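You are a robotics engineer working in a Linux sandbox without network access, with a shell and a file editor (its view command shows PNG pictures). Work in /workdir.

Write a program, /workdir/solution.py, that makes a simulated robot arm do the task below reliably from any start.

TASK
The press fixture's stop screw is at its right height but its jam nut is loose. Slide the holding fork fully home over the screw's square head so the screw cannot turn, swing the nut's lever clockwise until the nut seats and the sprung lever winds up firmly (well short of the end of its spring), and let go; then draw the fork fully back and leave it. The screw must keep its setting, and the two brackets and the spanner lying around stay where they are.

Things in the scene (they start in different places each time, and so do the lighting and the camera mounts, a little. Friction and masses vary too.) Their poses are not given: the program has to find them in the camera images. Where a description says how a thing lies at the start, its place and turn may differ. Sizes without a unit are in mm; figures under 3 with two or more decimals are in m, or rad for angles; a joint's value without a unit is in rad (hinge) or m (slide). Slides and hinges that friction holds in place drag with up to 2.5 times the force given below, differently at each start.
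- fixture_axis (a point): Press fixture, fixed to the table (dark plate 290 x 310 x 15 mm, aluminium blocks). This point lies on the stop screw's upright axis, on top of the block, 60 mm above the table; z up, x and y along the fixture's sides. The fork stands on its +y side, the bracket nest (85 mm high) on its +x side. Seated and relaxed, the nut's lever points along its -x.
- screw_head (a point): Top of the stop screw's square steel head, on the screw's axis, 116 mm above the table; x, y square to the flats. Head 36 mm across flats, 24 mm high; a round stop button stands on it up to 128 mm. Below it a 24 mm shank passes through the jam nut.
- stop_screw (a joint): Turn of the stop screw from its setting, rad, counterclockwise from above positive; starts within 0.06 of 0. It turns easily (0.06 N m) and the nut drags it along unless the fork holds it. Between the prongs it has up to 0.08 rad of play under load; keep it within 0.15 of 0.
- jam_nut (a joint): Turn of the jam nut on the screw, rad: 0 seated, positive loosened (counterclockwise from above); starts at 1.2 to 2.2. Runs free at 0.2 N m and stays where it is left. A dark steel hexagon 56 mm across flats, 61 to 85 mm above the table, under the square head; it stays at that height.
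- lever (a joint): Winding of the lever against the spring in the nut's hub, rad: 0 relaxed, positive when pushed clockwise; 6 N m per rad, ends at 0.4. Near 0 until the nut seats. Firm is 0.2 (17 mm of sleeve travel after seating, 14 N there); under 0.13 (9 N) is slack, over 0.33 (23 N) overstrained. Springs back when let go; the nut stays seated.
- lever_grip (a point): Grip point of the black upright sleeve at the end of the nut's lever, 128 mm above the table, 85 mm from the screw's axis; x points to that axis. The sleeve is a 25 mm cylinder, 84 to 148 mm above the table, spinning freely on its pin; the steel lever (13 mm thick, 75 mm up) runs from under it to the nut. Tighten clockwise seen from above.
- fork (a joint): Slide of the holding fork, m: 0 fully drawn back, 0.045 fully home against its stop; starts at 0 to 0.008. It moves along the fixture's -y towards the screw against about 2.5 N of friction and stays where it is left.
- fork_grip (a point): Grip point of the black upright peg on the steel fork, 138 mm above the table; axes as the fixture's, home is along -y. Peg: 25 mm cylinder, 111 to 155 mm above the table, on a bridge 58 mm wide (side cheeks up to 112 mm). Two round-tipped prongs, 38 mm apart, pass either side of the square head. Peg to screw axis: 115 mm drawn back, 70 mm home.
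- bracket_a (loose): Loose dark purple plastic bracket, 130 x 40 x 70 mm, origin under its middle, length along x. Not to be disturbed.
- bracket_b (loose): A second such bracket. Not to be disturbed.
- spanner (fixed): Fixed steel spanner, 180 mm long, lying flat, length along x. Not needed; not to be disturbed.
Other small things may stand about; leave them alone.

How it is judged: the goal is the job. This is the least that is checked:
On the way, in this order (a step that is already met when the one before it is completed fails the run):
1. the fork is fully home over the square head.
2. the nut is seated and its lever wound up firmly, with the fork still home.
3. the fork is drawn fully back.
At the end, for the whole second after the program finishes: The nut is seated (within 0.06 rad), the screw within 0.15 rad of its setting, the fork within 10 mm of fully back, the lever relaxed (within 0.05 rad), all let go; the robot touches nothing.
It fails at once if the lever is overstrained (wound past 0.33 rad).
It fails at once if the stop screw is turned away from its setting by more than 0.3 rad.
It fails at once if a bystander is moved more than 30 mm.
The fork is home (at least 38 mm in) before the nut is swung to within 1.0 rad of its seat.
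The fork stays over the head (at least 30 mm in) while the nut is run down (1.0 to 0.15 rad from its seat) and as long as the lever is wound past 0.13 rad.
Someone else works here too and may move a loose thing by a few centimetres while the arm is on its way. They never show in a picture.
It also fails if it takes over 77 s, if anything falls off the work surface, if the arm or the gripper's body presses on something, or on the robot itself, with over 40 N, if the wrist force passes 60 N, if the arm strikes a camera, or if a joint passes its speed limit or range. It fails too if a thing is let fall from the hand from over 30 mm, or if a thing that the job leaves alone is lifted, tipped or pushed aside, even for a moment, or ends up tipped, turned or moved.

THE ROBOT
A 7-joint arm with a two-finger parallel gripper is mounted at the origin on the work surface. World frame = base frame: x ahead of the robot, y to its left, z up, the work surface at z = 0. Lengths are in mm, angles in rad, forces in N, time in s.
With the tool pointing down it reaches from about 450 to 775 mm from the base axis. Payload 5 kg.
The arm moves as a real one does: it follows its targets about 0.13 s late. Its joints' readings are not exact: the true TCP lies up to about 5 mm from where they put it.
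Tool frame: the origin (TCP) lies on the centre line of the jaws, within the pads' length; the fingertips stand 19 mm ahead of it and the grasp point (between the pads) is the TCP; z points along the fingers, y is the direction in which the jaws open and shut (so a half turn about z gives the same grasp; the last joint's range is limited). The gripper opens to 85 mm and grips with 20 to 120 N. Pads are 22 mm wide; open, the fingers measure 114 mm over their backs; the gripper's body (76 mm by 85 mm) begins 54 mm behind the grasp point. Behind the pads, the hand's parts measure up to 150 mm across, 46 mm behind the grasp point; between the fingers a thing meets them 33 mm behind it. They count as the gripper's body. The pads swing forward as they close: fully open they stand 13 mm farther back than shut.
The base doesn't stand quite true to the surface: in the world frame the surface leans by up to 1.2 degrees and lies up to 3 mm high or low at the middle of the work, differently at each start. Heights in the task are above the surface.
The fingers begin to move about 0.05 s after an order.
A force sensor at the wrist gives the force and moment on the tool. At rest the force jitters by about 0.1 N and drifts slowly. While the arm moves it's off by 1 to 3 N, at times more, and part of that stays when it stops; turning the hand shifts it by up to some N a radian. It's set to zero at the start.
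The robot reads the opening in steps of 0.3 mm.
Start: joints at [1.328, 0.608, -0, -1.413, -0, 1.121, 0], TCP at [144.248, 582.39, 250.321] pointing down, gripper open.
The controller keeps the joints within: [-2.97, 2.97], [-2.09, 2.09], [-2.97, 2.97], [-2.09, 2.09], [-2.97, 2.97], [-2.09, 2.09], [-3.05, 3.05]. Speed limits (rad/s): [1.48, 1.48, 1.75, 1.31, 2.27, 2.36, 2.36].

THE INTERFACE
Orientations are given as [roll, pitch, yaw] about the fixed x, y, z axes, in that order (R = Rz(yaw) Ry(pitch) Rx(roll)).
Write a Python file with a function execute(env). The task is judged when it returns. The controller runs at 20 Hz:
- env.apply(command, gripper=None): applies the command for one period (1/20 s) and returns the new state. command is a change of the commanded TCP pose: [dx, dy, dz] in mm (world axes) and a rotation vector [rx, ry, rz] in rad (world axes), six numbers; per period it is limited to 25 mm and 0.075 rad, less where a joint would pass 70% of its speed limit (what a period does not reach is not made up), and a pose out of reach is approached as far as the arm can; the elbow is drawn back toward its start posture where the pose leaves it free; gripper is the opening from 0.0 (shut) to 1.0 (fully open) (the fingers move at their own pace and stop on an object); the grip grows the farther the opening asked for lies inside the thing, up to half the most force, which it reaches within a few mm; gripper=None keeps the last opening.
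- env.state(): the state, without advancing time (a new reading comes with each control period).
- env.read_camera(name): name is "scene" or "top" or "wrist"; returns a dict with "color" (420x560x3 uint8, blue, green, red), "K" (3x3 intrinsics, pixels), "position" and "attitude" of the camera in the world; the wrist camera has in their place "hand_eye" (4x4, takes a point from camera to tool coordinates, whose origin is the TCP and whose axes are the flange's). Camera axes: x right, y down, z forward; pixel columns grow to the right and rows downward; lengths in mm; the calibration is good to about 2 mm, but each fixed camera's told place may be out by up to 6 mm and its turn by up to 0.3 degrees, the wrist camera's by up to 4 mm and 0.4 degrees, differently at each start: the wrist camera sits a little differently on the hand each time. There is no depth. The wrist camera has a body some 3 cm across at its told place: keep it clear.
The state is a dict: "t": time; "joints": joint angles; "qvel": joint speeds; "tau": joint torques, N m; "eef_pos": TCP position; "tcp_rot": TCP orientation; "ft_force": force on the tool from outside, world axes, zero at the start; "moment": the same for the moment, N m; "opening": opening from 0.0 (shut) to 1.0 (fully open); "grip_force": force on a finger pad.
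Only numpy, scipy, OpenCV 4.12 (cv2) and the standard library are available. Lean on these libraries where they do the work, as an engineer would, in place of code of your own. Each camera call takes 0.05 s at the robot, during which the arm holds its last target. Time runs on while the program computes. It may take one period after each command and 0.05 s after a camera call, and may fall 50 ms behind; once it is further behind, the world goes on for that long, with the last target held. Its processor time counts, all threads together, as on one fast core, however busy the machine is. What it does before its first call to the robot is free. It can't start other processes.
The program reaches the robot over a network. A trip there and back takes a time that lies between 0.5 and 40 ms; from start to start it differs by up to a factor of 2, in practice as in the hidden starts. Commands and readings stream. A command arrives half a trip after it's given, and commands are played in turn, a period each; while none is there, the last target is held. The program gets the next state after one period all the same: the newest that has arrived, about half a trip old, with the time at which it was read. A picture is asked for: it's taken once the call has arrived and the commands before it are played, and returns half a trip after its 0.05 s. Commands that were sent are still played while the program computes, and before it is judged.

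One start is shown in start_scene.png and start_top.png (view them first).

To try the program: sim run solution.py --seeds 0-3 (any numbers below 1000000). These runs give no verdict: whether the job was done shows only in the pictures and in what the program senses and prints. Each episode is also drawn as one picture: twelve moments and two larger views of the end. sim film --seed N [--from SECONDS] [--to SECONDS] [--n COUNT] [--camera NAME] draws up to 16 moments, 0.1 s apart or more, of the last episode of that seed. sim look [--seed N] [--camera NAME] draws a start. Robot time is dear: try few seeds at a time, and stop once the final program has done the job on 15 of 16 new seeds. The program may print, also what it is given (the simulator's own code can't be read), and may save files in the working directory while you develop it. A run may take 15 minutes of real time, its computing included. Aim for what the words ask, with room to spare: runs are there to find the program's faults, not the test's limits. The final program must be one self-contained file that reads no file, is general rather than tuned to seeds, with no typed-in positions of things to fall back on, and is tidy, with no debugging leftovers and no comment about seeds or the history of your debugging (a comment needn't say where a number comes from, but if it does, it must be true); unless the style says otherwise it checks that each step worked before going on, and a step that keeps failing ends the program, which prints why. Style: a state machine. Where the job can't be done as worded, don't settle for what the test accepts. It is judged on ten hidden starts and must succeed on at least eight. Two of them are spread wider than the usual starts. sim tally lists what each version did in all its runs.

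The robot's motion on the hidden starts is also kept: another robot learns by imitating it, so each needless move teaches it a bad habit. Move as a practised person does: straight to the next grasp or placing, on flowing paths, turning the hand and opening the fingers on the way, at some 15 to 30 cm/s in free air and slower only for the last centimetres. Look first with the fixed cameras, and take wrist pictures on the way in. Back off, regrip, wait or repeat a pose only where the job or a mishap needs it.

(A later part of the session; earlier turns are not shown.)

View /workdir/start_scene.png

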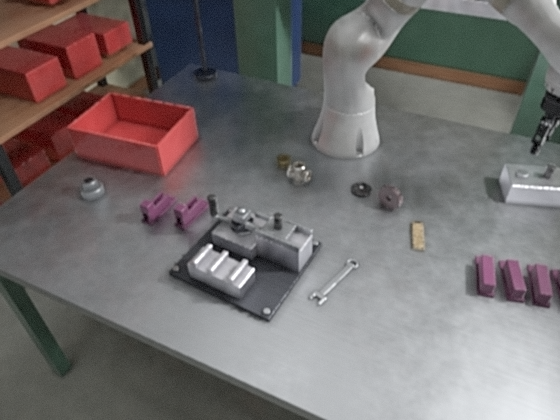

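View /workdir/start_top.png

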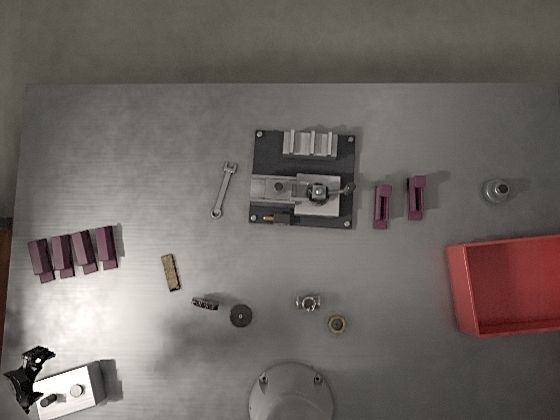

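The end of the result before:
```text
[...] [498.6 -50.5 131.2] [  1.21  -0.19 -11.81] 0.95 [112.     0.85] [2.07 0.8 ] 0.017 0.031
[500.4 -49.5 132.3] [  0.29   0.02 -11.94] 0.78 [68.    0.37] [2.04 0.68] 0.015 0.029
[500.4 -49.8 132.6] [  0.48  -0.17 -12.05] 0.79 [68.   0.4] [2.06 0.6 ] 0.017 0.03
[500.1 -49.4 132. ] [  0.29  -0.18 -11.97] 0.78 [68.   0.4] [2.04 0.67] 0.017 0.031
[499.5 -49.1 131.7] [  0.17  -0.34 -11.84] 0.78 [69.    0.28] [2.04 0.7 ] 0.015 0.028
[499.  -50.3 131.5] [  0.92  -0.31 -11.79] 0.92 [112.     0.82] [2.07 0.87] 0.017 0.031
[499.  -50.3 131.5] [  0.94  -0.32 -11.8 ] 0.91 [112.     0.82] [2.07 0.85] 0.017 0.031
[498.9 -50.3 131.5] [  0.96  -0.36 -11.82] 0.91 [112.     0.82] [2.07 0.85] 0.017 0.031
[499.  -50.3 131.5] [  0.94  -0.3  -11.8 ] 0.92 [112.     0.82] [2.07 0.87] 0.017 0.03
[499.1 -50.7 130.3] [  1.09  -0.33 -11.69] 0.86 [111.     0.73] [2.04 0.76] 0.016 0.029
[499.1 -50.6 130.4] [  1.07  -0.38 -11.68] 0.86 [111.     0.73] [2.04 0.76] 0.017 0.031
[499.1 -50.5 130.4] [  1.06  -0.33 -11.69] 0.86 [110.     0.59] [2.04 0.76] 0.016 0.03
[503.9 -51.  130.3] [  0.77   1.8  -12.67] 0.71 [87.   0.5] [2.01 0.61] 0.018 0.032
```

```bash
cd /workdir; cat > go.sh <<'E'
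cat solution.py devtail.py $2 > dev.py; sim run dev.py --seeds $1
E
cat > lg.py <<'E'
import pickle,sys,numpy as np
np.set_printoptions(suppress=True,precision=1,linewidth=200,floatmode='fixed')
log,shots,marks=pickle.load(open(f'data/r_{sys.argv[1]}.pkl','rb'))
for m in marks: print(m[0],m[1],m[2]+m[3][:,2]*130,m[4],m[5])
o,A=marks[-1][2:4]; tg=shots[0][2]['eef_pos'].copy()
for tag,c,g,s in log:
    tg=tg+c[:3]
    if len(sys.argv)>2 and tag not in sys.argv[2:] or len(sys.argv)==2 and tag=='APPROACH': continue
    print(tag[:7],f"{s['t']:.2f}",(tg-o)@A,(s['eef_pos']-o)@A,'F',s['ft_force']@A,f"{s['opening']*85:.1f} {s['grip_force']:.0f} v{np.linalg.norm(c[:3])*20:.0f}")
E
sh go.sh 0; python3 lg.py 4150468
```

```text
seed 0: ran (16.32 s, 0.11 s of it while the program computed)
  peaks (forces smoothed over 0.04 s; joint_speed as a share of its limit): {'wrist_N': 19.92, 'joint_speed': 0.47}
  printed:
    Done: the nut is tight and the fork is drawn back.
    id 4150468
seed 0 drawn, picture: /workdir/pics/film_16_0.png
1 run
FIND_FIXTURE 0.1583 [504.6 -49.1 130.0] None 1.8199999999999954
APPROACH 2.7583 [504.6 -49.1 130.0] None 1.8199999999999954
TAKE_FORK 4.1583 [499.4 -50.9 129.6] 111.0 1.8199999999999954
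PUSH_FORK_HOME 5.4083 [500.0 -48.2 129.6] 111.0 1.8199999999999954
CROSS_TO_LEVER 6.2583 [500.0 -48.2 129.6] 111.0 1.8199999999999954
TAKE_LEVER 7.6667 [500.0 -48.2 129.6] 71.0 2.074999999999994
TIGHTEN_NUT 10.5667 [500.0 -48.2 129.6] 71.0 2.074999999999994
RETURN_TO_FORK 12.4167 [500.0 -48.2 129.6] 71.0 2.074999999999994
DRAW_FORK_BACK 13.9667 [500.0 -48.2 129.6] 71.0 2.074999999999994
LEAVE 14.6167 [500.0 -48.2 129.6] 71.0 2.074999999999994
TAKE_FO 2.86 [-41.3 157.7 237.3] [-51.1 168.2 237.7] F [ 1.5 -1.6  0.1] 57.9 0 v168
TAKE_FO 2.91 [-35.1 150.2 236.3] [-47.1 164.1 237.6] F [ 0.9 -0.3 -0.1] 57.9 0 v195
TAKE_FO 2.96 [-28.0 141.8 234.6] [-42.2 158.8 237.1] F [-0.1  0.2  0.7] 57.9 0 v222
TAKE_FO 3.01 [-21.0 133.4 231.8] [-36.4 152.1 236.2] F [-0.4 -1.5  0.5] 57.9 0 v225
TAKE_FO 3.06 [-15.1 126.3 228.3] [-30.0 144.6 234.5] F [ 1.5 -0.7  1.2] 57.9 0 v198
TAKE_FO 3.11 [-10.3 120.6 224.1] [-23.6 137.0 232.2] F [ 2.2 -0.6  0.2] 57.9 0 v172
TAKE_FO 3.16 [ -6.6 116.1 219.4] [-17.8 129.9 229.0] F [ 1.5 -2.0 -0.1] 57.9 0 v150
TAKE_FO 3.21 [ -3.7 112.7 214.1] [-12.8 123.9 225.1] F [ 1.7 -2.6  0.2] 57.9 0 v137
TAKE_FO 3.26 [ -1.7 110.3 208.3] [ -8.7 118.9 220.7] F [ 2.1 -1.5  0.4] 57.9 0 v132
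TAKE_FO 3.31 [ -0.5 108.8 201.9] [ -5.5 115.0 215.6] F [ 2.4 -2.5 -0.0] 57.9 0 v136
TAKE_FO 3.36 [ -0.0 108.2 194.5] [ -3.1 112.1 210.0] F [ 1.5 -2.8  0.2] 57.9 0 v148
TAKE_FO 3.41 [ -0.0 108.2 185.9] [ -1.5 110.2 203.7] F [ 0.9 -2.1  0.8] 57.9 0 v172
TAKE_FO 3.46 [  0.0 108.2 176.2] [ -0.7 109.2 196.4] F [ 1.2 -1.1  1.2] 57.9 0 v194
TAKE_FO 3.51 [ -0.0 108.2 167.4] [ -0.2 108.7 188.2] F [ 1.8 -0.8 -0.5] 57.9 0 v176
TAKE_FO 3.56 [ -0.0 108.2 159.9] [  0.0 108.5 179.6] F [ 1.9 -2.2 -0.9] 57.9 0 v149
TAKE_FO 3.61 [ -0.0 108.2 153.8] [  0.0 108.3 171.2] F [ 0.9 -1.1 -2.3] 57.9 0 v122
TAKE_FO 3.66 [ -0.0 108.2 149.1] [  0.0 108.3 163.6] F [ 0.8 -1.5 -1.6] 57.9 0 v95
TAKE_FO 3.71 [  0.0 108.2 145.7] [ -0.0 108.2 157.2] F [ 1.2 -1.6 -1.3] 57.9 0 v68
TAKE_FO 3.76 [  0.0 108.2 143.7] [  0.0 108.2 152.1] F [ 1.4 -1.1 -1.0] 57.9 0 v41
TAKE_FO 3.81 [ -0.0 108.2 143.0] [ -0.1 108.2 148.2] F [ 1.3 -1.4 -1.7] 57.9 0 v14
TAKE_FO 3.86 [ -0.0 108.2 143.0] [ -0.1 108.2 145.7] F [ 1.0 -1.3 -1.0] 57.9 0 v0
TAKE_FO 3.91 [ -0.0 108.2 143.0] [ -0.1 108.2 144.2] F [ 1.3 -0.9 -1.1] 52.0 0 v0
TAKE_FO 3.96 [ -0.0 108.2 143.0] [ -0.1 108.2 143.6] F [ 0.8 -1.0 -0.5] 44.9 0 v0
TAKE_FO 4.01 [ -0.0 108.2 143.0] [ -0.0 108.2 143.3] F [ 0.8 -0.7 -0.3] 37.2 0 v0
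TAKE_FO 4.06 [ -0.0 108.2 143.0] [ -0.0 108.2 143.1] F [ 0.7 -0.8  0.1] 29.9 0 v0
TAKE_FO 4.11 [ -0.0 108.2 143.0] [  0.1 108.4 143.2] F [-1.3 -0.5 18.8] 23.6 63 v0
TAKE_FO 4.16 [ -0.0 108.2 143.3] [  0.1 108.4 143.3] F [-1.0 -0.2  9.7] 23.6 62 v6
PUSH_FO 4.21 [ -0.1 107.5 143.5] [  0.1 108.4 143.4] F [-0.1  0.5  6.0] 23.6 62 v15
PUSH_FO 4.26 [ -0.1 106.0 143.6] [  0.1 108.3 143.4] F [1.5 4.7 1.1] 23.6 61 v30
PUSH_FO 4.31 [ -0.1 103.7 143.6] [  0.0 107.7 143.5] F [ 2.6  4.9 -3.1] 23.6 61 v45
PUSH_FO 4.36 [ -0.1 100.7 143.6] [  0.0 106.4 143.5] F [ 2.7  4.7 -4.6] 23.6 61 v60
PUSH_FO 4.41 [ -0.0  97.2 143.5] [  0.0 104.4 143.5] F [ 2.3  5.3 -3.8] 23.6 61 v70
PUSH_FO 4.46 [ -0.0  93.7 143.5] [  0.0 101.8 143.5] F [ 2.8  5.0 -1.8] 23.6 61 v70
PUSH_FO 4.51 [  0.0  90.2 143.5] [  0.1  98.6 143.5] F [1.7 4.4 0.3] 23.6 61 v70
PUSH_FO 4.56 [  0.0  86.7 143.5] [  0.0  95.3 143.5] F [0.8 5.2 1.6] 23.6 61 v70
PUSH_FO 4.61 [  0.0  83.2 143.5] [  0.0  91.9 143.6] F [-0.6  4.7  3.0] 23.6 61 v70
PUSH_FO 4.66 [ -0.0  79.7 143.6] [  0.0  88.5 143.6] F [-0.3  4.1  3.5] 23.6 61 v70
PUSH_FO 4.71 [ -0.0  76.4 143.6] [  0.0  85.0 143.6] F [-0.4  4.1  4.1] 23.6 61 v67
PUSH_FO 4.76 [ -0.1  74.2 143.7] [  0.0  81.6 143.7] F [-0.0  3.6  2.7] 23.6 61 v43
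PUSH_FO 4.81 [ -0.1  72.8 143.8] [  0.1  78.5 143.7] F [0.5 3.2 2.5] 23.6 61 v28
PUSH_FO 4.86 [ -0.1  71.9 143.8] [  0.1  76.1 143.8] F [1.4 3.2 1.0] 23.6 61 v18
PUSH_FO 4.91 [ -0.1  71.3 143.8] [  0.1  74.3 143.8] F [ 2.0  3.7 -0.0] 23.6 61 v12
PUSH_FO 4.96 [ -0.1  70.7 143.8] [  0.1  73.1 143.8] F [ 1.8  4.0 -0.9] 23.6 61 v12
PUSH_FO 5.01 [ -0.0  70.1 143.8] [  0.1  72.2 143.9] F [ 2.1  3.8 -1.3] 23.6 61 v12
PUSH_FO 5.06 [ -0.0  69.5 143.8] [  0.1  71.5 143.9] F [ 2.2  3.9 -1.1] 23.6 61 v12
PUSH_FO 5.11 [ -0.0  68.9 143.8] [  0.1  70.8 143.9] F [ 1.5  3.8 -0.6] 23.6 61 v12
PUSH_FO 5.16 [ -0.0  68.3 143.8] [  0.1  70.2 143.9] F [1.0 7.7 0.4] 23.6 61 v12
PUSH_FO 5.21 [ -0.0  67.7 143.9] [  0.1  70.0 143.9] F [ 1.1 15.8 -0.3] 23.6 61 v12
PUSH_FO 5.26 [  0.0  68.4 143.9] [  0.1  69.9 143.9] F [ 1.1 21.6 -0.7] 23.6 61 v14
PUSH_FO 5.31 [  0.0  68.9 143.9] [ -0.0  69.1 143.9] F [ 1.3 -1.8 -0.8] 29.6 0 v10
PUSH_FO 5.36 [  0.1  69.2 143.9] [  0.0  68.6 143.9] F [ 0.9 -1.3 -0.2] 37.0 0 v7
PUSH_FO 5.41 [  0.1  69.5 143.9] [  0.0  68.8 143.9] F [ 0.8 -0.8 -0.4] 44.3 0 v5
CROSS_T 5.46 [  0.1  69.5 144.8] [  0.0  69.1 143.9] F [ 0.9 -1.2 -0.5] 51.7 0 v18
CROSS_T 5.51 [  0.1  69.5 147.1] [  0.0  69.3 144.2] F [ 1.0 -1.2 -0.9] 57.6 0 v45
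CROSS_T 5.56 [  0.1  69.5 150.7] [ -0.0  69.4 145.2] F [ 1.1 -0.9 -1.0] 57.9 0 v73
CROSS_T 5.61 [  0.1  69.5 155.7] [ -0.0  69.4 147.2] F [ 0.8 -0.7 -1.2] 57.9 0 v100
CROSS_T 5.66 [  0.1  69.5 162.1] [ -0.0  69.4 150.5] F [ 1.4 -1.0 -1.3] 57.9 0 v128
CROSS_T 5.71 [  0.1  69.5 169.4] [ -0.0  69.4 155.0] F [ 1.8 -1.7 -0.9] 57.9 0 v145
CROSS_T 5.76 [  0.1  69.5 175.5] [ -0.0  69.5 160.7] F [ 1.0 -1.3 -0.7] 57.9 0 v122
CROSS_T 5.81 [  0.1  69.1 180.3] [  0.1  69.5 166.8] F [ 1.3 -0.7  0.1] 57.9 0 v96
CROSS_T 5.86 [  0.3  67.5 184.4] [  0.2  69.4 172.6] F [ 1.4 -0.9  0.4] 57.9 0 v88
CROSS_T 5.91 [  0.7  64.6 188.1] [  0.3  68.8 177.8] F [ 1.2 -0.6  0.5] 57.9 0 v95
CROSS_T 5.96 [  1.4  60.0 191.5] [  0.5  67.3 182.3] F [1.2 0.1 0.5] 57.9 0 v115
CROSS_T 6.01 [  2.2  53.6 194.5] [  0.8  64.6 186.3] F [0.8 0.9 0.2] 57.9 0 v142
CROSS_T 6.06 [  3.4  45.6 196.8] [  1.4  60.4 189.8] F [1.2 0.7 0.1] 57.9 0 v169
CROSS_T 6.11 [  4.7  36.0 198.5] [  2.2  54.6 192.9] F [0.8 0.6 0.5] 57.9 0 v197
CROSS_T 6.16 [  6.1  25.6 199.5] [  3.3  47.2 195.4] F [0.2 0.3 0.4] 57.9 0 v210
CROSS_T 6.21 [  7.4  16.5 199.9] [  4.5  38.6 197.3] F [ 0.6 -1.3  0.5] 57.9 0 v184
CROSS_T 6.26 [  8.4   8.7 200.0] [  5.8  29.3 198.5] F [ 0.4 -2.1  0.3] 57.9 0 v157
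TAKE_LE 6.37 [ 11.4   1.0 199.9] [  7.9  13.6 199.7] F [ 0.5 -1.8 -0.1] 57.9 0 v165
TAKE_LE 6.42 [ 14.9  -7.9 199.7] [  9.2   8.7 199.9] F [-0.9  0.4 -0.5] 57.9 0 v192
TAKE_LE 6.47 [ 19.0 -18.1 199.1] [ 11.4   2.3 199.8] F [-0.4 -0.0  0.1] 57.9 0 v220
TAKE_LE 6.52 [ 23.5 -29.6 197.9] [ 14.5  -5.8 199.6] F [-0.3 -0.6 -0.5] 57.9 0 v247
TAKE_LE 6.57 [ 27.8 -40.5 196.1] [ 18.2 -15.3 199.0] F [ 0.0 -1.3 -0.1] 57.9 0 v238
TAKE_LE 6.62 [ 31.5 -50.0 193.8] [ 22.3 -25.6 197.9] F [ 0.7 -0.7  0.3] 57.9 0 v210
TAKE_LE 6.67 [ 34.6 -58.1 190.9] [ 26.3 -35.9 196.4] F [ 2.2 -1.6  0.1] 57.9 0 v182
TAKE_LE 6.72 [ 37.2 -64.5 187.4] [ 30.0 -45.4 194.2] F [ 1.9 -2.5  0.9] 57.9 0 v155
TAKE_LE 6.77 [ 39.0 -69.2 183.5] [ 33.2 -53.7 191.5] F [ 1.5 -2.9 -0.2] 57.9 0 v127
TAKE_LE 6.82 [ 40.2 -72.2 179.3] [ 35.8 -60.6 188.3] F [ 1.8 -2.7 -0.1] 57.9 0 v106
TAKE_LE 6.87 [ 40.9 -73.9 174.9] [ 37.9 -65.9 184.6] F [ 1.3 -1.9  0.9] 57.9 0 v97
TAKE_LE 6.92 [ 41.1 -74.4 169.8] [ 39.3 -69.7 180.6] F [ 0.7 -2.3  0.7] 57.9 0 v101
TAKE_LE 6.97 [ 41.1 -74.4 163.6] [ 40.2 -72.1 176.2] F [ 1.2 -2.2  0.5] 57.9 0 v125
TAKE_LE 7.02 [ 41.1 -74.4 155.9] [ 40.7 -73.4 171.1] F [ 1.2 -1.8  0.8] 57.9 0 v153
TAKE_LE 7.07 [ 41.1 -74.4 148.3] [ 41.0 -74.0 165.0] F [ 0.8 -1.4  0.8] 57.9 0 v152
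TAKE_LE 7.12 [ 41.1 -74.4 142.1] [ 41.1 -74.2 158.2] F [ 0.8 -0.6  0.3] 57.9 0 v125
TAKE_LE 7.17 [ 41.1 -74.4 137.2] [ 41.1 -74.3 151.4] F [ 1.1 -0.1  0.3] 57.9 0 v97
TAKE_LE 7.22 [ 41.1 -74.4 133.8] [ 41.1 -74.4 145.2] F [ 0.7 -0.6 -1.3] 57.9 0 v69
TAKE_LE 7.27 [ 41.1 -74.4 131.7] [ 41.0 -74.4 140.2] F [ 0.6 -0.5 -1.2] 57.9 0 v42
TAKE_LE 7.32 [ 41.1 -74.4 131.0] [ 41.0 -74.4 136.3] F [ 1.2 -1.1 -1.3] 57.9 0 v14
TAKE_LE 7.37 [ 41.1 -74.4 131.0] [ 41.0 -74.4 133.7] F [ 1.1 -0.9 -1.0] 57.9 0 v0
TAKE_LE 7.42 [ 41.1 -74.4 131.0] [ 41.0 -74.4 132.2] F [ 0.7 -1.2 -1.0] 52.0 0 v0
TAKE_LE 7.47 [ 41.1 -74.4 131.0] [ 41.0 -74.4 131.6] F [ 1.3 -1.3 -0.8] 44.9 0 v0
TAKE_LE 7.52 [ 41.1 -74.4 131.0] [ 41.0 -74.4 131.3] F [ 1.5 -1.0 -0.4] 37.2 0 v0
TAKE_LE 7.57 [ 41.1 -74.4 131.0] [ 41.0 -74.4 131.1] F [ 1.4 -0.9 -0.3] 29.9 0 v0
TAKE_LE 7.62 [ 41.1 -74.4 131.0] [ 41.2 -74.6 131.1] F [ 3.9 -5.6 10.6] 23.6 63 v0
TAKE_LE 7.67 [ 41.1 -74.5 131.2] [ 41.3 -74.6 131.3] F [ 2.0 -3.4  6.1] 23.6 63 v4
TIGHTEN 7.72 [ 40.5 -74.9 131.3] [ 41.3 -74.6 131.3] F [ 2.5 -3.2  5.3] 23.6 63 v15
TIGHTEN 7.77 [ 39.2 -75.6 131.4] [ 41.1 -74.7 131.3] F [ 2.7 -2.8  3.8] 23.6 63 v30
TIGHTEN 7.82 [ 37.2 -76.6 131.5] [ 40.5 -75.1 131.4] F [ 3.3 -2.3  2.1] 23.6 62 v45
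TIGHTEN 7.87 [ 34.5 -77.9 131.5] [ 39.3 -75.7 131.4] F [ 4.2 -1.6  0.4] 23.6 62 v60
TIGHTEN 7.92 [ 31.0 -79.4 131.5] [ 37.5 -76.6 131.5] F [ 3.9 -0.9 -0.9] 23.6 62 v75
TIGHTEN 7.97 [ 26.8 -80.9 131.5] [ 35.0 -77.7 131.5] F [ 3.8 -2.2 -1.7] 23.6 62 v90
TIGHTEN 8.02 [ 21.8 -82.5 131.5] [ 31.8 -79.1 131.5] F [ 4.0 -2.5 -2.1] 23.6 62 v105
TIGHTEN 8.07 [ 16.4 -83.7 131.5] [ 27.9 -80.5 131.5] F [ 5.0 -0.9 -2.4] 23.6 62 v110
TIGHTEN 8.12 [ 11.0 -84.6 131.5] [ 23.5 -81.9 131.5] F [ 6.1 -1.6 -3.2] 23.6 62 v110
TIGHTEN 8.17 [  5.5 -85.2 131.4] [ 18.5 -83.1 131.5] F [ 5.5 -2.3 -3.4] 23.6 62 v110
TIGHTEN 8.22 [  0.1 -85.4 131.4] [ 13.3 -84.1 131.5] F [ 5.4 -2.0 -3.3] 23.6 62 v110
TIGHTEN 8.27 [ -5.4 -85.2 131.4] [  7.9 -84.8 131.5] F [ 6.0 -2.2 -3.6] 23.6 62 v110
TIGHTEN 8.32 [-10.9 -84.7 131.3] [  2.5 -85.1 131.4] F [ 5.7 -2.8 -3.1] 23.6 62 v110
TIGHTEN 8.37 [-16.3 -83.9 131.3] [ -3.0 -85.1 131.4] F [ 5.6 -3.6 -3.5] 23.6 62 v110
TIGHTEN 8.42 [-21.7 -82.7 131.3] [ -8.4 -84.7 131.4] F [ 5.2 -3.1 -3.0] 23.6 62 v110
TIGHTEN 8.47 [-27.0 -81.1 131.2] [-13.8 -83.9 131.3] F [ 5.3 -2.9 -3.6] 23.6 62 v110
TIGHTEN 8.52 [-32.1 -79.2 131.2] [-19.2 -82.8 131.3] F [ 5.0 -2.3 -3.7] 23.6 62 v110
TIGHTEN 8.57 [-37.1 -77.0 131.1] [-24.5 -81.4 131.3] F [ 6.0 -2.8 -4.3] 23.6 62 v110
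TIGHTEN 8.62 [-42.0 -74.4 131.1] [-29.7 -79.7 131.2] F [ 5.7 -3.8 -4.4] 23.6 62 v110
TIGHTEN 8.67 [-46.7 -71.5 131.0] [-34.7 -77.5 131.2] F [ 5.3 -3.5 -5.0] 23.6 62 v110
TIGHTEN 8.72 [-51.2 -68.4 131.0] [-39.6 -75.1 131.1] F [ 5.6 -3.5 -3.6] 23.6 61 v110
TIGHTEN 8.77 [-55.5 -64.9 130.9] [-44.4 -72.4 131.1] F [ 5.9 -3.5 -4.6] 23.6 61 v110
TIGHTEN 8.82 [-59.5 -61.2 130.9] [-49.0 -69.4 131.0] F [ 4.5 -3.4 -5.2] 23.6 61 v110
TIGHTEN 8.87 [-63.3 -57.2 130.8] [-53.3 -66.0 131.0] F [ 4.3 -4.2 -5.3] 23.6 61 v110
TIGHTEN 8.92 [-66.8 -53.0 130.7] [-57.4 -62.4 130.9] F [ 4.1 -4.6 -4.0] 23.6 61 v110
TIGHTEN 8.97 [-70.1 -48.5 130.7] [-61.3 -58.6 130.8] F [ 3.9 -5.7 -3.8] 23.6 61 v110
TIGHTEN 9.02 [-73.1 -43.9 130.7] [-65.0 -54.5 130.8] F [ 3.5 -5.1 -4.5] 23.6 61 v110
TIGHTEN 9.07 [-75.7 -39.1 130.6] [-68.3 -50.1 130.7] F [ 3.4 -5.8 -4.6] 23.6 61 v110
TIGHTEN 9.12 [-78.1 -34.1 130.5] [-71.4 -45.6 130.6] F [ 3.2 -5.6 -4.7] 23.6 61 v110
TIGHTEN 9.17 [-80.1 -29.0 130.5] [-74.2 -40.9 130.6] F [ 3.6 -5.3 -5.5] 23.6 61 v110
TIGHTEN 9.22 [-81.7 -23.8 130.4] [-76.7 -36.0 130.5] F [ 2.7 -6.1 -6.0] 23.6 61 v110
TIGHTEN 9.27 [-83.1 -18.4 130.3] [-78.8 -31.0 130.5] F [ 3.2 -5.3 -5.2] 23.6 61 v110
TIGHTEN 9.32 [-84.0 -13.0 130.3] [-80.6 -25.8 130.4] F [ 2.4 -5.4 -5.4] 23.6 61 v110
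TIGHTEN 9.37 [-84.7  -7.6 130.2] [-82.1 -20.6 130.3] F [ 1.9 -5.6 -5.2] 23.6 61 v110
TIGHTEN 9.42 [-84.9  -2.1 130.2] [-83.2 -15.2 130.3] F [ 1.6 -6.2 -4.1] 23.6 61 v110
TIGHTEN 9.47 [-84.9   2.5 130.1] [-84.0  -9.8 130.2] F [ 1.8 -6.1 -3.8] 23.6 61 v91
TIGHTEN 9.52 [-84.7   5.6 130.1] [-84.5  -4.7 130.1] F [ 0.6 -5.2 -3.8] 23.6 61 v63
TIGHTEN 9.57 [-84.6   7.8 130.0] [-84.7  -0.2 130.1] F [ 1.2 -5.0 -3.3] 23.6 61 v44
TIGHTEN 9.62 [-84.4   9.4 130.0] [-84.7   3.3 130.0] F [ 2.3 -4.9 -3.3] 23.6 61 v31
TIGHTEN 9.67 [-84.1  11.4 129.9] [-84.6   6.0 130.0] F [ 1.7 -6.1 -2.8] 23.6 61 v41
TIGHTEN 9.72 [-83.8  13.2 129.9] [-84.4   8.3 129.9] F [ 1.4 -5.9 -3.3] 23.6 62 v37
TIGHTEN 9.77 [-83.4  15.2 129.9] [-84.2  10.3 129.9] F [ 1.0 -5.6 -2.3] 23.6 62 v41
TIGHTEN 9.82 [-83.0  17.3 129.9] [-83.9  12.3 129.9] F [ 1.3 -6.4 -1.9] 23.6 62 v42
TIGHTEN 9.87 [-82.6  19.0 129.8] [-83.6  14.2 129.9] F [ 0.2 -8.0 -1.5] 23.6 62 v35
TIGHTEN 9.92 [-82.3  20.2 129.8] [-83.3  16.1 129.8] F [-0.1 -9.1 -0.5] 23.6 62 v24
TIGHTEN 9.97 [-82.1  21.0 129.8] [-82.9  17.7 129.8] F [ -1.0 -10.7  -0.7] 23.6 62 v17
TIGHTEN 10.02 [-82.0  21.6 129.8] [-82.7  18.9 129.8] F [ -1.2 -11.2  -0.6] 23.6 62 v12
TIGHTEN 10.07 [-81.8  22.0 129.9] [-82.5  19.9 129.8] F [ -0.8 -11.7  -0.4] 23.6 62 v8
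TIGHTEN 10.12 [-81.8  22.2 129.9] [-82.3  20.6 129.8] F [ -0.5 -12.1  -0.3] 23.6 62 v6
TIGHTEN 10.17 [-81.7  22.4 129.9] [-82.2  21.1 129.8] F [ -1.1 -12.3  -0.3] 23.6 62 v4
TIGHTEN 10.22 [-81.6  22.6 129.9] [-82.1  21.4 129.8] F [ -1.2 -13.1  -0.6] 23.6 62 v3
TIGHTEN 10.27 [-81.6  22.7 129.9] [-82.0  21.7 129.8] F [ -1.2 -13.2  -0.8] 23.6 62 v2
TIGHTEN 10.32 [-81.6  22.7 129.9] [-82.0  21.8 129.8] F [ -1.2 -13.6  -0.7] 23.6 62 v1
TIGHTEN 10.37 [-81.5  22.8 129.9] [-81.9  21.9 129.8] F [ -1.5 -13.6  -0.6] 23.6 62 v1
TIGHTEN 10.42 [-82.5  19.3 129.9] [-81.9  21.9 129.8] F [ -1.2 -12.6  -0.6] 23.6 62 v73
TIGHTEN 10.47 [-83.1  16.8 129.9] [-82.1  21.1 129.7] F [ 1.3 -8.5 -8.2] 29.6 4 v51
TIGHTEN 10.52 [-83.6  15.1 129.9] [-82.5  19.4 129.7] F [ 0.9 -5.2 -4.1] 37.0 2 v36
TIGHTEN 10.57 [-83.9  13.9 129.9] [-82.9  17.6 129.8] F [ 1.1 -2.0 -0.4] 44.3 0 v25
RETURN_ 10.62 [-83.9  13.9 131.9] [-83.3  16.0 129.9] F [ 1.2 -1.7 -0.5] 51.7 0 v40
RETURN_ 10.67 [-83.9  13.9 135.4] [-83.7  14.9 130.5] F [ 1.6 -1.7 -0.7] 57.6 0 v70
RETURN_ 10.72 [-83.9  13.9 140.3] [-83.9  14.4 132.3] F [ 1.0 -1.6 -0.3] 57.9 0 v100
RETURN_ 10.77 [-83.9  13.9 146.8] [-83.9  14.1 135.3] F [ 0.4 -1.5 -1.2] 57.9 0 v130
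RETURN_ 10.82 [-83.9  13.9 154.8] [-84.0  14.0 139.8] F [ 0.9 -2.0 -1.5] 57.9 0 v159
RETURN_ 10.87 [-83.9  13.9 163.8] [-84.0  13.9 145.7] F [ 0.4 -1.8 -1.5] 57.9 0 v180
RETURN_ 10.92 [-83.9  13.9 171.6] [-83.9  13.9 152.9] F [ 1.8 -1.3 -1.1] 57.9 0 v156
RETURN_ 10.97 [-83.0  14.5 178.1] [-83.8  14.0 160.7] F [ 1.3 -1.0 -0.2] 57.9 0 v130
RETURN_ 11.02 [-81.1  15.8 183.5] [-83.4  14.2 168.1] F [ 0.9 -1.8  0.7] 57.9 0 v118
RETURN_ 11.07 [-78.1  17.8 188.2] [-82.5  14.7 174.8] F [ 0.5 -1.5 -0.2] 57.9 0 v118
RETURN_ 11.12 [-73.8  20.6 192.2] [-80.8  15.9 180.6] F [-0.4 -2.5  0.0] 57.9 0 v130
RETURN_ 11.17 [-68.1  24.5 195.5] [-78.0  17.7 185.6] F [-1.0 -1.8 -0.2] 57.9 0 v153
RETURN_ 11.22 [-60.8  29.3 198.0] [-74.1  20.3 189.9] F [-1.2 -1.7 -0.8] 57.9 0 v182
RETURN_ 11.27 [-52.1  35.2 199.5] [-68.8  23.8 193.5] F [-0.8 -2.0  0.9] 57.9 0 v212
RETURN_ 11.32 [-42.0  41.9 200.0] [-62.0  28.3 196.2] F [-0.5 -2.8  0.6] 57.9 0 v242
RETURN_ 11.37 [-31.9  48.7 199.6] [-53.9  33.7 198.1] F [-0.1 -2.4  0.8] 57.9 0 v245
RETURN_ 11.42 [-23.0  54.6 198.4] [-44.7  39.7 199.0] F [ 1.1 -2.5 -0.6] 57.9 0 v215
RETURN_ 11.47 [-15.5  59.6 196.4] [-35.5  45.9 199.1] F [ 1.2 -1.2 -0.8] 57.9 0 v185
RETURN_ 11.52 [ -9.5  63.6 193.6] [-26.8  51.8 198.2] F [ 1.9 -0.9 -0.1] 57.9 0 v155
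RETURN_ 11.57 [ -5.2  66.5 190.1] [-19.2  56.9 196.5] F [ 1.8 -0.3  0.0] 57.9 0 v126
RETURN_ 11.62 [ -2.3  68.5 186.1] [-12.9  61.2 194.0] F [ 1.8 -0.8  0.5] 57.9 0 v105
RETURN_ 11.67 [ -0.6  69.6 181.6] [ -8.0  64.5 190.9] F [ 2.3 -0.9  0.5] 57.9 0 v99
RETURN_ 11.72 [ -0.0  70.0 176.3] [ -4.6  66.9 187.1] F [ 2.4 -0.8  0.7] 57.9 0 v108
RETURN_ 11.77 [ -0.0  70.0 169.5] [ -2.3  68.4 182.7] F [ 1.8 -0.9  0.6] 57.9 0 v135
RETURN_ 11.82 [ -0.0  70.0 161.7] [ -1.0  69.3 177.4] F [ 1.2 -1.2  0.9] 57.9 0 v157
RETURN_ 11.87 [  0.0  70.0 155.0] [ -0.4  69.7 171.1] F [ 0.5 -1.2 -0.1] 57.9 0 v135
RETURN_ 11.92 [ -0.0  70.0 149.7] [ -0.1  69.9 164.4] F [ 2.1 -0.8  0.1] 57.9 0 v105
RETURN_ 11.97 [ -0.0  70.0 146.0] [ -0.1  69.9 158.1] F [ 1.2 -1.3 -1.6] 57.9 0 v75
RETURN_ 12.02 [ -0.0  70.0 143.8] [ -0.1  69.9 152.7] F [ 1.1 -2.0 -1.9] 57.9 0 v45
RETURN_ 12.07 [  0.0  70.0 143.0] [ -0.1  69.9 148.7] F [ 1.5 -1.1 -1.7] 57.9 0 v15
RETURN_ 12.12 [  0.0  70.0 143.0] [ -0.1  70.0 145.9] F [ 1.4 -1.0 -1.0] 57.9 0 v0
RETURN_ 12.17 [ -0.0  70.0 143.0] [ -0.1  70.0 144.4] F [ 1.0 -1.2 -1.4] 52.0 0 v0
RETURN_ 12.22 [ -0.0  70.0 143.0] [ -0.1  70.0 143.6] F [ 0.9 -1.0 -0.6] 44.9 0 v0
RETURN_ 12.27 [ -0.0  70.0 143.0] [ -0.1  70.0 143.3] F [ 0.7 -1.1 -0.5] 37.2 0 v0
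RETURN_ 12.32 [ -0.0  70.0 143.0] [ -0.0  70.0 143.1] F [ 0.8 -0.8 -0.5] 29.9 0 v0
RETURN_ 12.37 [ -0.0  70.0 143.0] [  0.0  70.2 143.1] F [-2.9  3.7 14.3] 23.6 64 v0
RETURN_ 12.42 [ -0.1  70.1 143.3] [  0.0  70.2 143.2] F [-1.7  1.4  7.5] 23.6 63 v5
DRAW_FO 12.47 [ -0.1  70.8 143.4] [ -0.0  70.3 143.3] F [-0.9  0.3  4.7] 23.6 63 v15
DRAW_FO 12.52 [ -0.1  72.3 143.5] [ -0.1  70.4 143.3] F [ 0.5 -4.4  0.8] 23.6 62 v30
DRAW_FO 12.57 [ -0.1  74.6 143.5] [ -0.1  70.8 143.3] F [ 1.4 -7.4 -1.8] 23.6 62 v45
DRAW_FO 12.62 [ -0.1  77.6 143.5] [ -0.1  72.0 143.3] F [ 2.1 -7.9 -3.9] 23.6 62 v60
DRAW_FO 12.67 [ -0.1  81.1 143.4] [ -0.1  73.9 143.3] F [ 2.3 -8.4 -5.8] 23.6 62 v70
DRAW_FO 12.72 [ -0.1  84.6 143.4] [ -0.1  76.6 143.3] F [ 2.5 -8.0 -6.1] 23.6 62 v70
DRAW_FO 12.77 [ -0.1  88.1 143.3] [ -0.1  79.7 143.3] F [ 2.4 -7.4 -5.2] 23.6 62 v70
DRAW_FO 12.82 [ -0.0  91.6 143.2] [ -0.1  83.0 143.2] F [ 2.0 -7.8 -4.4] 23.6 62 v70
DRAW_FO 12.87 [ -0.0  95.1 143.2] [ -0.1  86.4 143.2] F [ 1.4 -7.8 -3.2] 23.6 62 v70
DRAW_FO 12.92 [ -0.0  98.6 143.1] [ -0.1  89.9 143.1] F [ 1.3 -8.0 -2.6] 23.6 62 v70
DRAW_FO 12.97 [ -0.0 102.1 143.1] [ -0.0  93.4 143.1] F [ 1.5 -7.6 -1.3] 23.6 62 v70
DRAW_FO 13.02 [ -0.0 105.6 143.1] [ -0.0  96.9 143.1] F [ 1.7 -8.0 -2.4] 23.6 62 v69
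DRAW_FO 13.07 [  0.0 107.8 143.1] [ -0.0 100.3 143.0] F [ 0.5 -5.8 -1.8] 23.6 62 v45
DRAW_FO 13.12 [ -0.0 109.3 143.1] [ -0.1 103.5 143.0] F [ 0.3 -5.5 -2.3] 23.6 62 v29
DRAW_FO 13.17 [ -0.0 110.2 143.1] [ -0.1 106.0 143.0] F [ 0.5 -5.7 -2.3] 23.6 62 v19
DRAW_FO 13.22 [ -0.0 110.8 143.0] [ -0.1 107.8 143.0] F [ 1.0 -6.0 -2.4] 23.6 62 v12
DRAW_FO 13.27 [ -0.0 111.4 143.0] [ -0.1 109.1 143.0] F [ 0.6 -6.2 -2.7] 23.6 62 v12
DRAW_FO 13.32 [ -0.0 112.0 143.0] [ -0.1 110.0 142.9] F [ 0.9 -6.7 -2.0] 23.6 62 v12
DRAW_FO 13.37 [ -0.0 112.6 143.0] [ -0.1 110.8 142.9] F [ 0.5 -6.3 -1.5] 23.6 62 v12
DRAW_FO 13.42 [ -0.0 113.2 143.0] [ -0.1 111.5 142.9] F [ 0.3 -6.0 -1.2] 23.6 62 v12
DRAW_FO 13.47 [ -0.0 113.8 143.0] [ -0.1 112.1 142.9] F [ 0.0 -6.1 -1.1] 23.6 62 v12
DRAW_FO 13.52 [ -0.1 114.4 143.0] [ -0.1 112.7 142.9] F [ 0.2 -5.8 -0.9] 23.6 62 v12
DRAW_FO 13.57 [ -0.1 115.0 143.0] [ -0.1 113.3 142.9] F [ 0.4 -6.2 -1.3] 23.6 62 v12
DRAW_FO 13.62 [ -0.1 115.6 143.0] [ -0.1 113.9 142.9] F [ 1.0 -6.3 -1.7] 23.6 62 v12
DRAW_FO 13.67 [ -0.1 116.2 142.9] [ -0.1 114.5 142.9] F [ 1.3 -6.4 -1.8] 23.6 62 v12
DRAW_FO 13.72 [ -0.1 116.8 142.9] [ -0.1 115.1 142.9] F [ 1.2 -6.3 -1.9] 23.6 62 v12
DRAW_FO 13.77 [ -0.1 117.4 142.9] [ -0.1 115.7 142.9] F [  1.8 -12.1  -2.3] 23.6 62 v12
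DRAW_FO 13.82 [ -0.1 116.9 142.9] [ -0.1 115.8 142.9] F [  1.9 -17.6  -0.2] 23.6 62 v11
DRAW_FO 13.87 [ -0.1 116.6 142.9] [ -0.1 116.3 142.8] F [ 0.8 -0.6 -0.1] 29.6 0 v7
DRAW_FO 13.92 [ -0.1 116.3 142.9] [ -0.0 116.7 142.9] F [ 0.7 -0.6  0.0] 37.0 0 v5
DRAW_FO 13.97 [ -0.1 116.1 142.9] [ -0.1 116.6 142.9] F [ 0.5 -0.8  0.3] 44.3 0 v4
LEAVE 14.02 [ -0.1 116.1 143.7] [ -0.1 116.4 142.9] F [ 0.8 -0.8 -0.1] 51.7 0 v17
LEAVE 14.07 [ -0.1 116.1 145.9] [ -0.1 116.2 143.2] F [ 0.8 -0.7 -0.6] 57.6 0 v43
LEAVE 14.12 [ -0.1 116.1 149.4] [ -0.1 116.2 144.1] F [ 1.0 -1.1 -0.8] 57.9 0 v70
LEAVE 14.17 [ -0.1 116.1 154.2] [ -0.2 116.1 146.0] F [ 0.9 -0.8 -0.7] 57.9 0 v96
LEAVE 14.22 [ -0.1 116.1 160.3] [ -0.2 116.1 149.1] F [ 1.1 -1.2 -1.5] 57.9 0 v123
LEAVE 14.27 [ -0.1 116.1 167.8] [ -0.2 116.1 153.5] F [ 0.8 -1.8 -1.7] 57.9 0 v149
LEAVE 14.32 [ -0.1 116.1 176.1] [ -0.1 116.1 159.1] F [ 0.8 -1.0 -0.9] 57.9 0 v167
LEAVE 14.37 [ -0.1 116.1 183.4] [ -0.1 116.1 165.9] F [ 0.7 -1.1 -0.7] 57.9 0 v146
LEAVE 14.42 [ -0.1 116.1 189.4] [ -0.0 116.1 173.2] F [ 1.3 -1.0 -0.1] 57.9 0 v119
LEAVE 14.47 [ -0.1 116.1 194.0] [  0.0 116.1 180.1] F [ 1.4 -1.0  1.1] 57.9 0 v93
LEAVE 14.52 [ -0.1 116.1 197.3] [  0.1 116.2 186.2] F [ 1.1 -0.6  1.0] 57.9 0 v66
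LEAVE 14.57 [ -0.1 116.1 199.3] [  0.1 116.2 191.2] F [ 1.2 -1.5  1.0] 57.9 0 v40
LEAVE 14.62 [ -0.1 116.1 200.0] [  0.1 116.2 194.9] F [ 1.1 -1.4  0.7] 57.9 0 v13
END 14.67 [ -0.1 116.1 200.0] [  0.1 116.1 197.4] F [ 1.1 -0.8  0.7] 57.9 0 v0
END 14.72 [ -0.1 116.1 200.0] [  0.0 116.1 198.8] F [ 0.9 -1.2  0.3] 57.9 0 v0
END 14.77 [ -0.1 116.1 200.0] [  0.0 116.1 199.4] F [ 1.1 -0.8  0.1] 57.9 0 v0
END 14.82 [ -0.1 116.1 200.0] [ -0.0 116.1 199.7] F [ 1.0 -1.0 -0.2] 57.9 0 v0
END 14.87 [ -0.1 116.1 200.0] [ -0.0 116.1 199.9] F [ 1.0 -1.0 -0.4] 57.9 0 v0
END 14.92 [ -0.1 116.1 200.0] [ -0.1 116.1 199.9] F [ 1.3 -1.2 -0.4] 57.9 0 v0
```

View /workdir/pics/film_16_0.png

```bash
cd /workdir; python3 -c "
import pickle,cv2,numpy as np
log,shots,marks=pickle.load(open('data/r_4150468.pkl','rb'))
im=[cv2.resize(s[1]['color'],None,fx=1.5,fy=1.5) for s in shots[1:]]
cv2.imwrite('m.png',np.vstack([np.hstack(im[:2]),np.hstack(im[2:4])]))"
```

View /workdir/m.png

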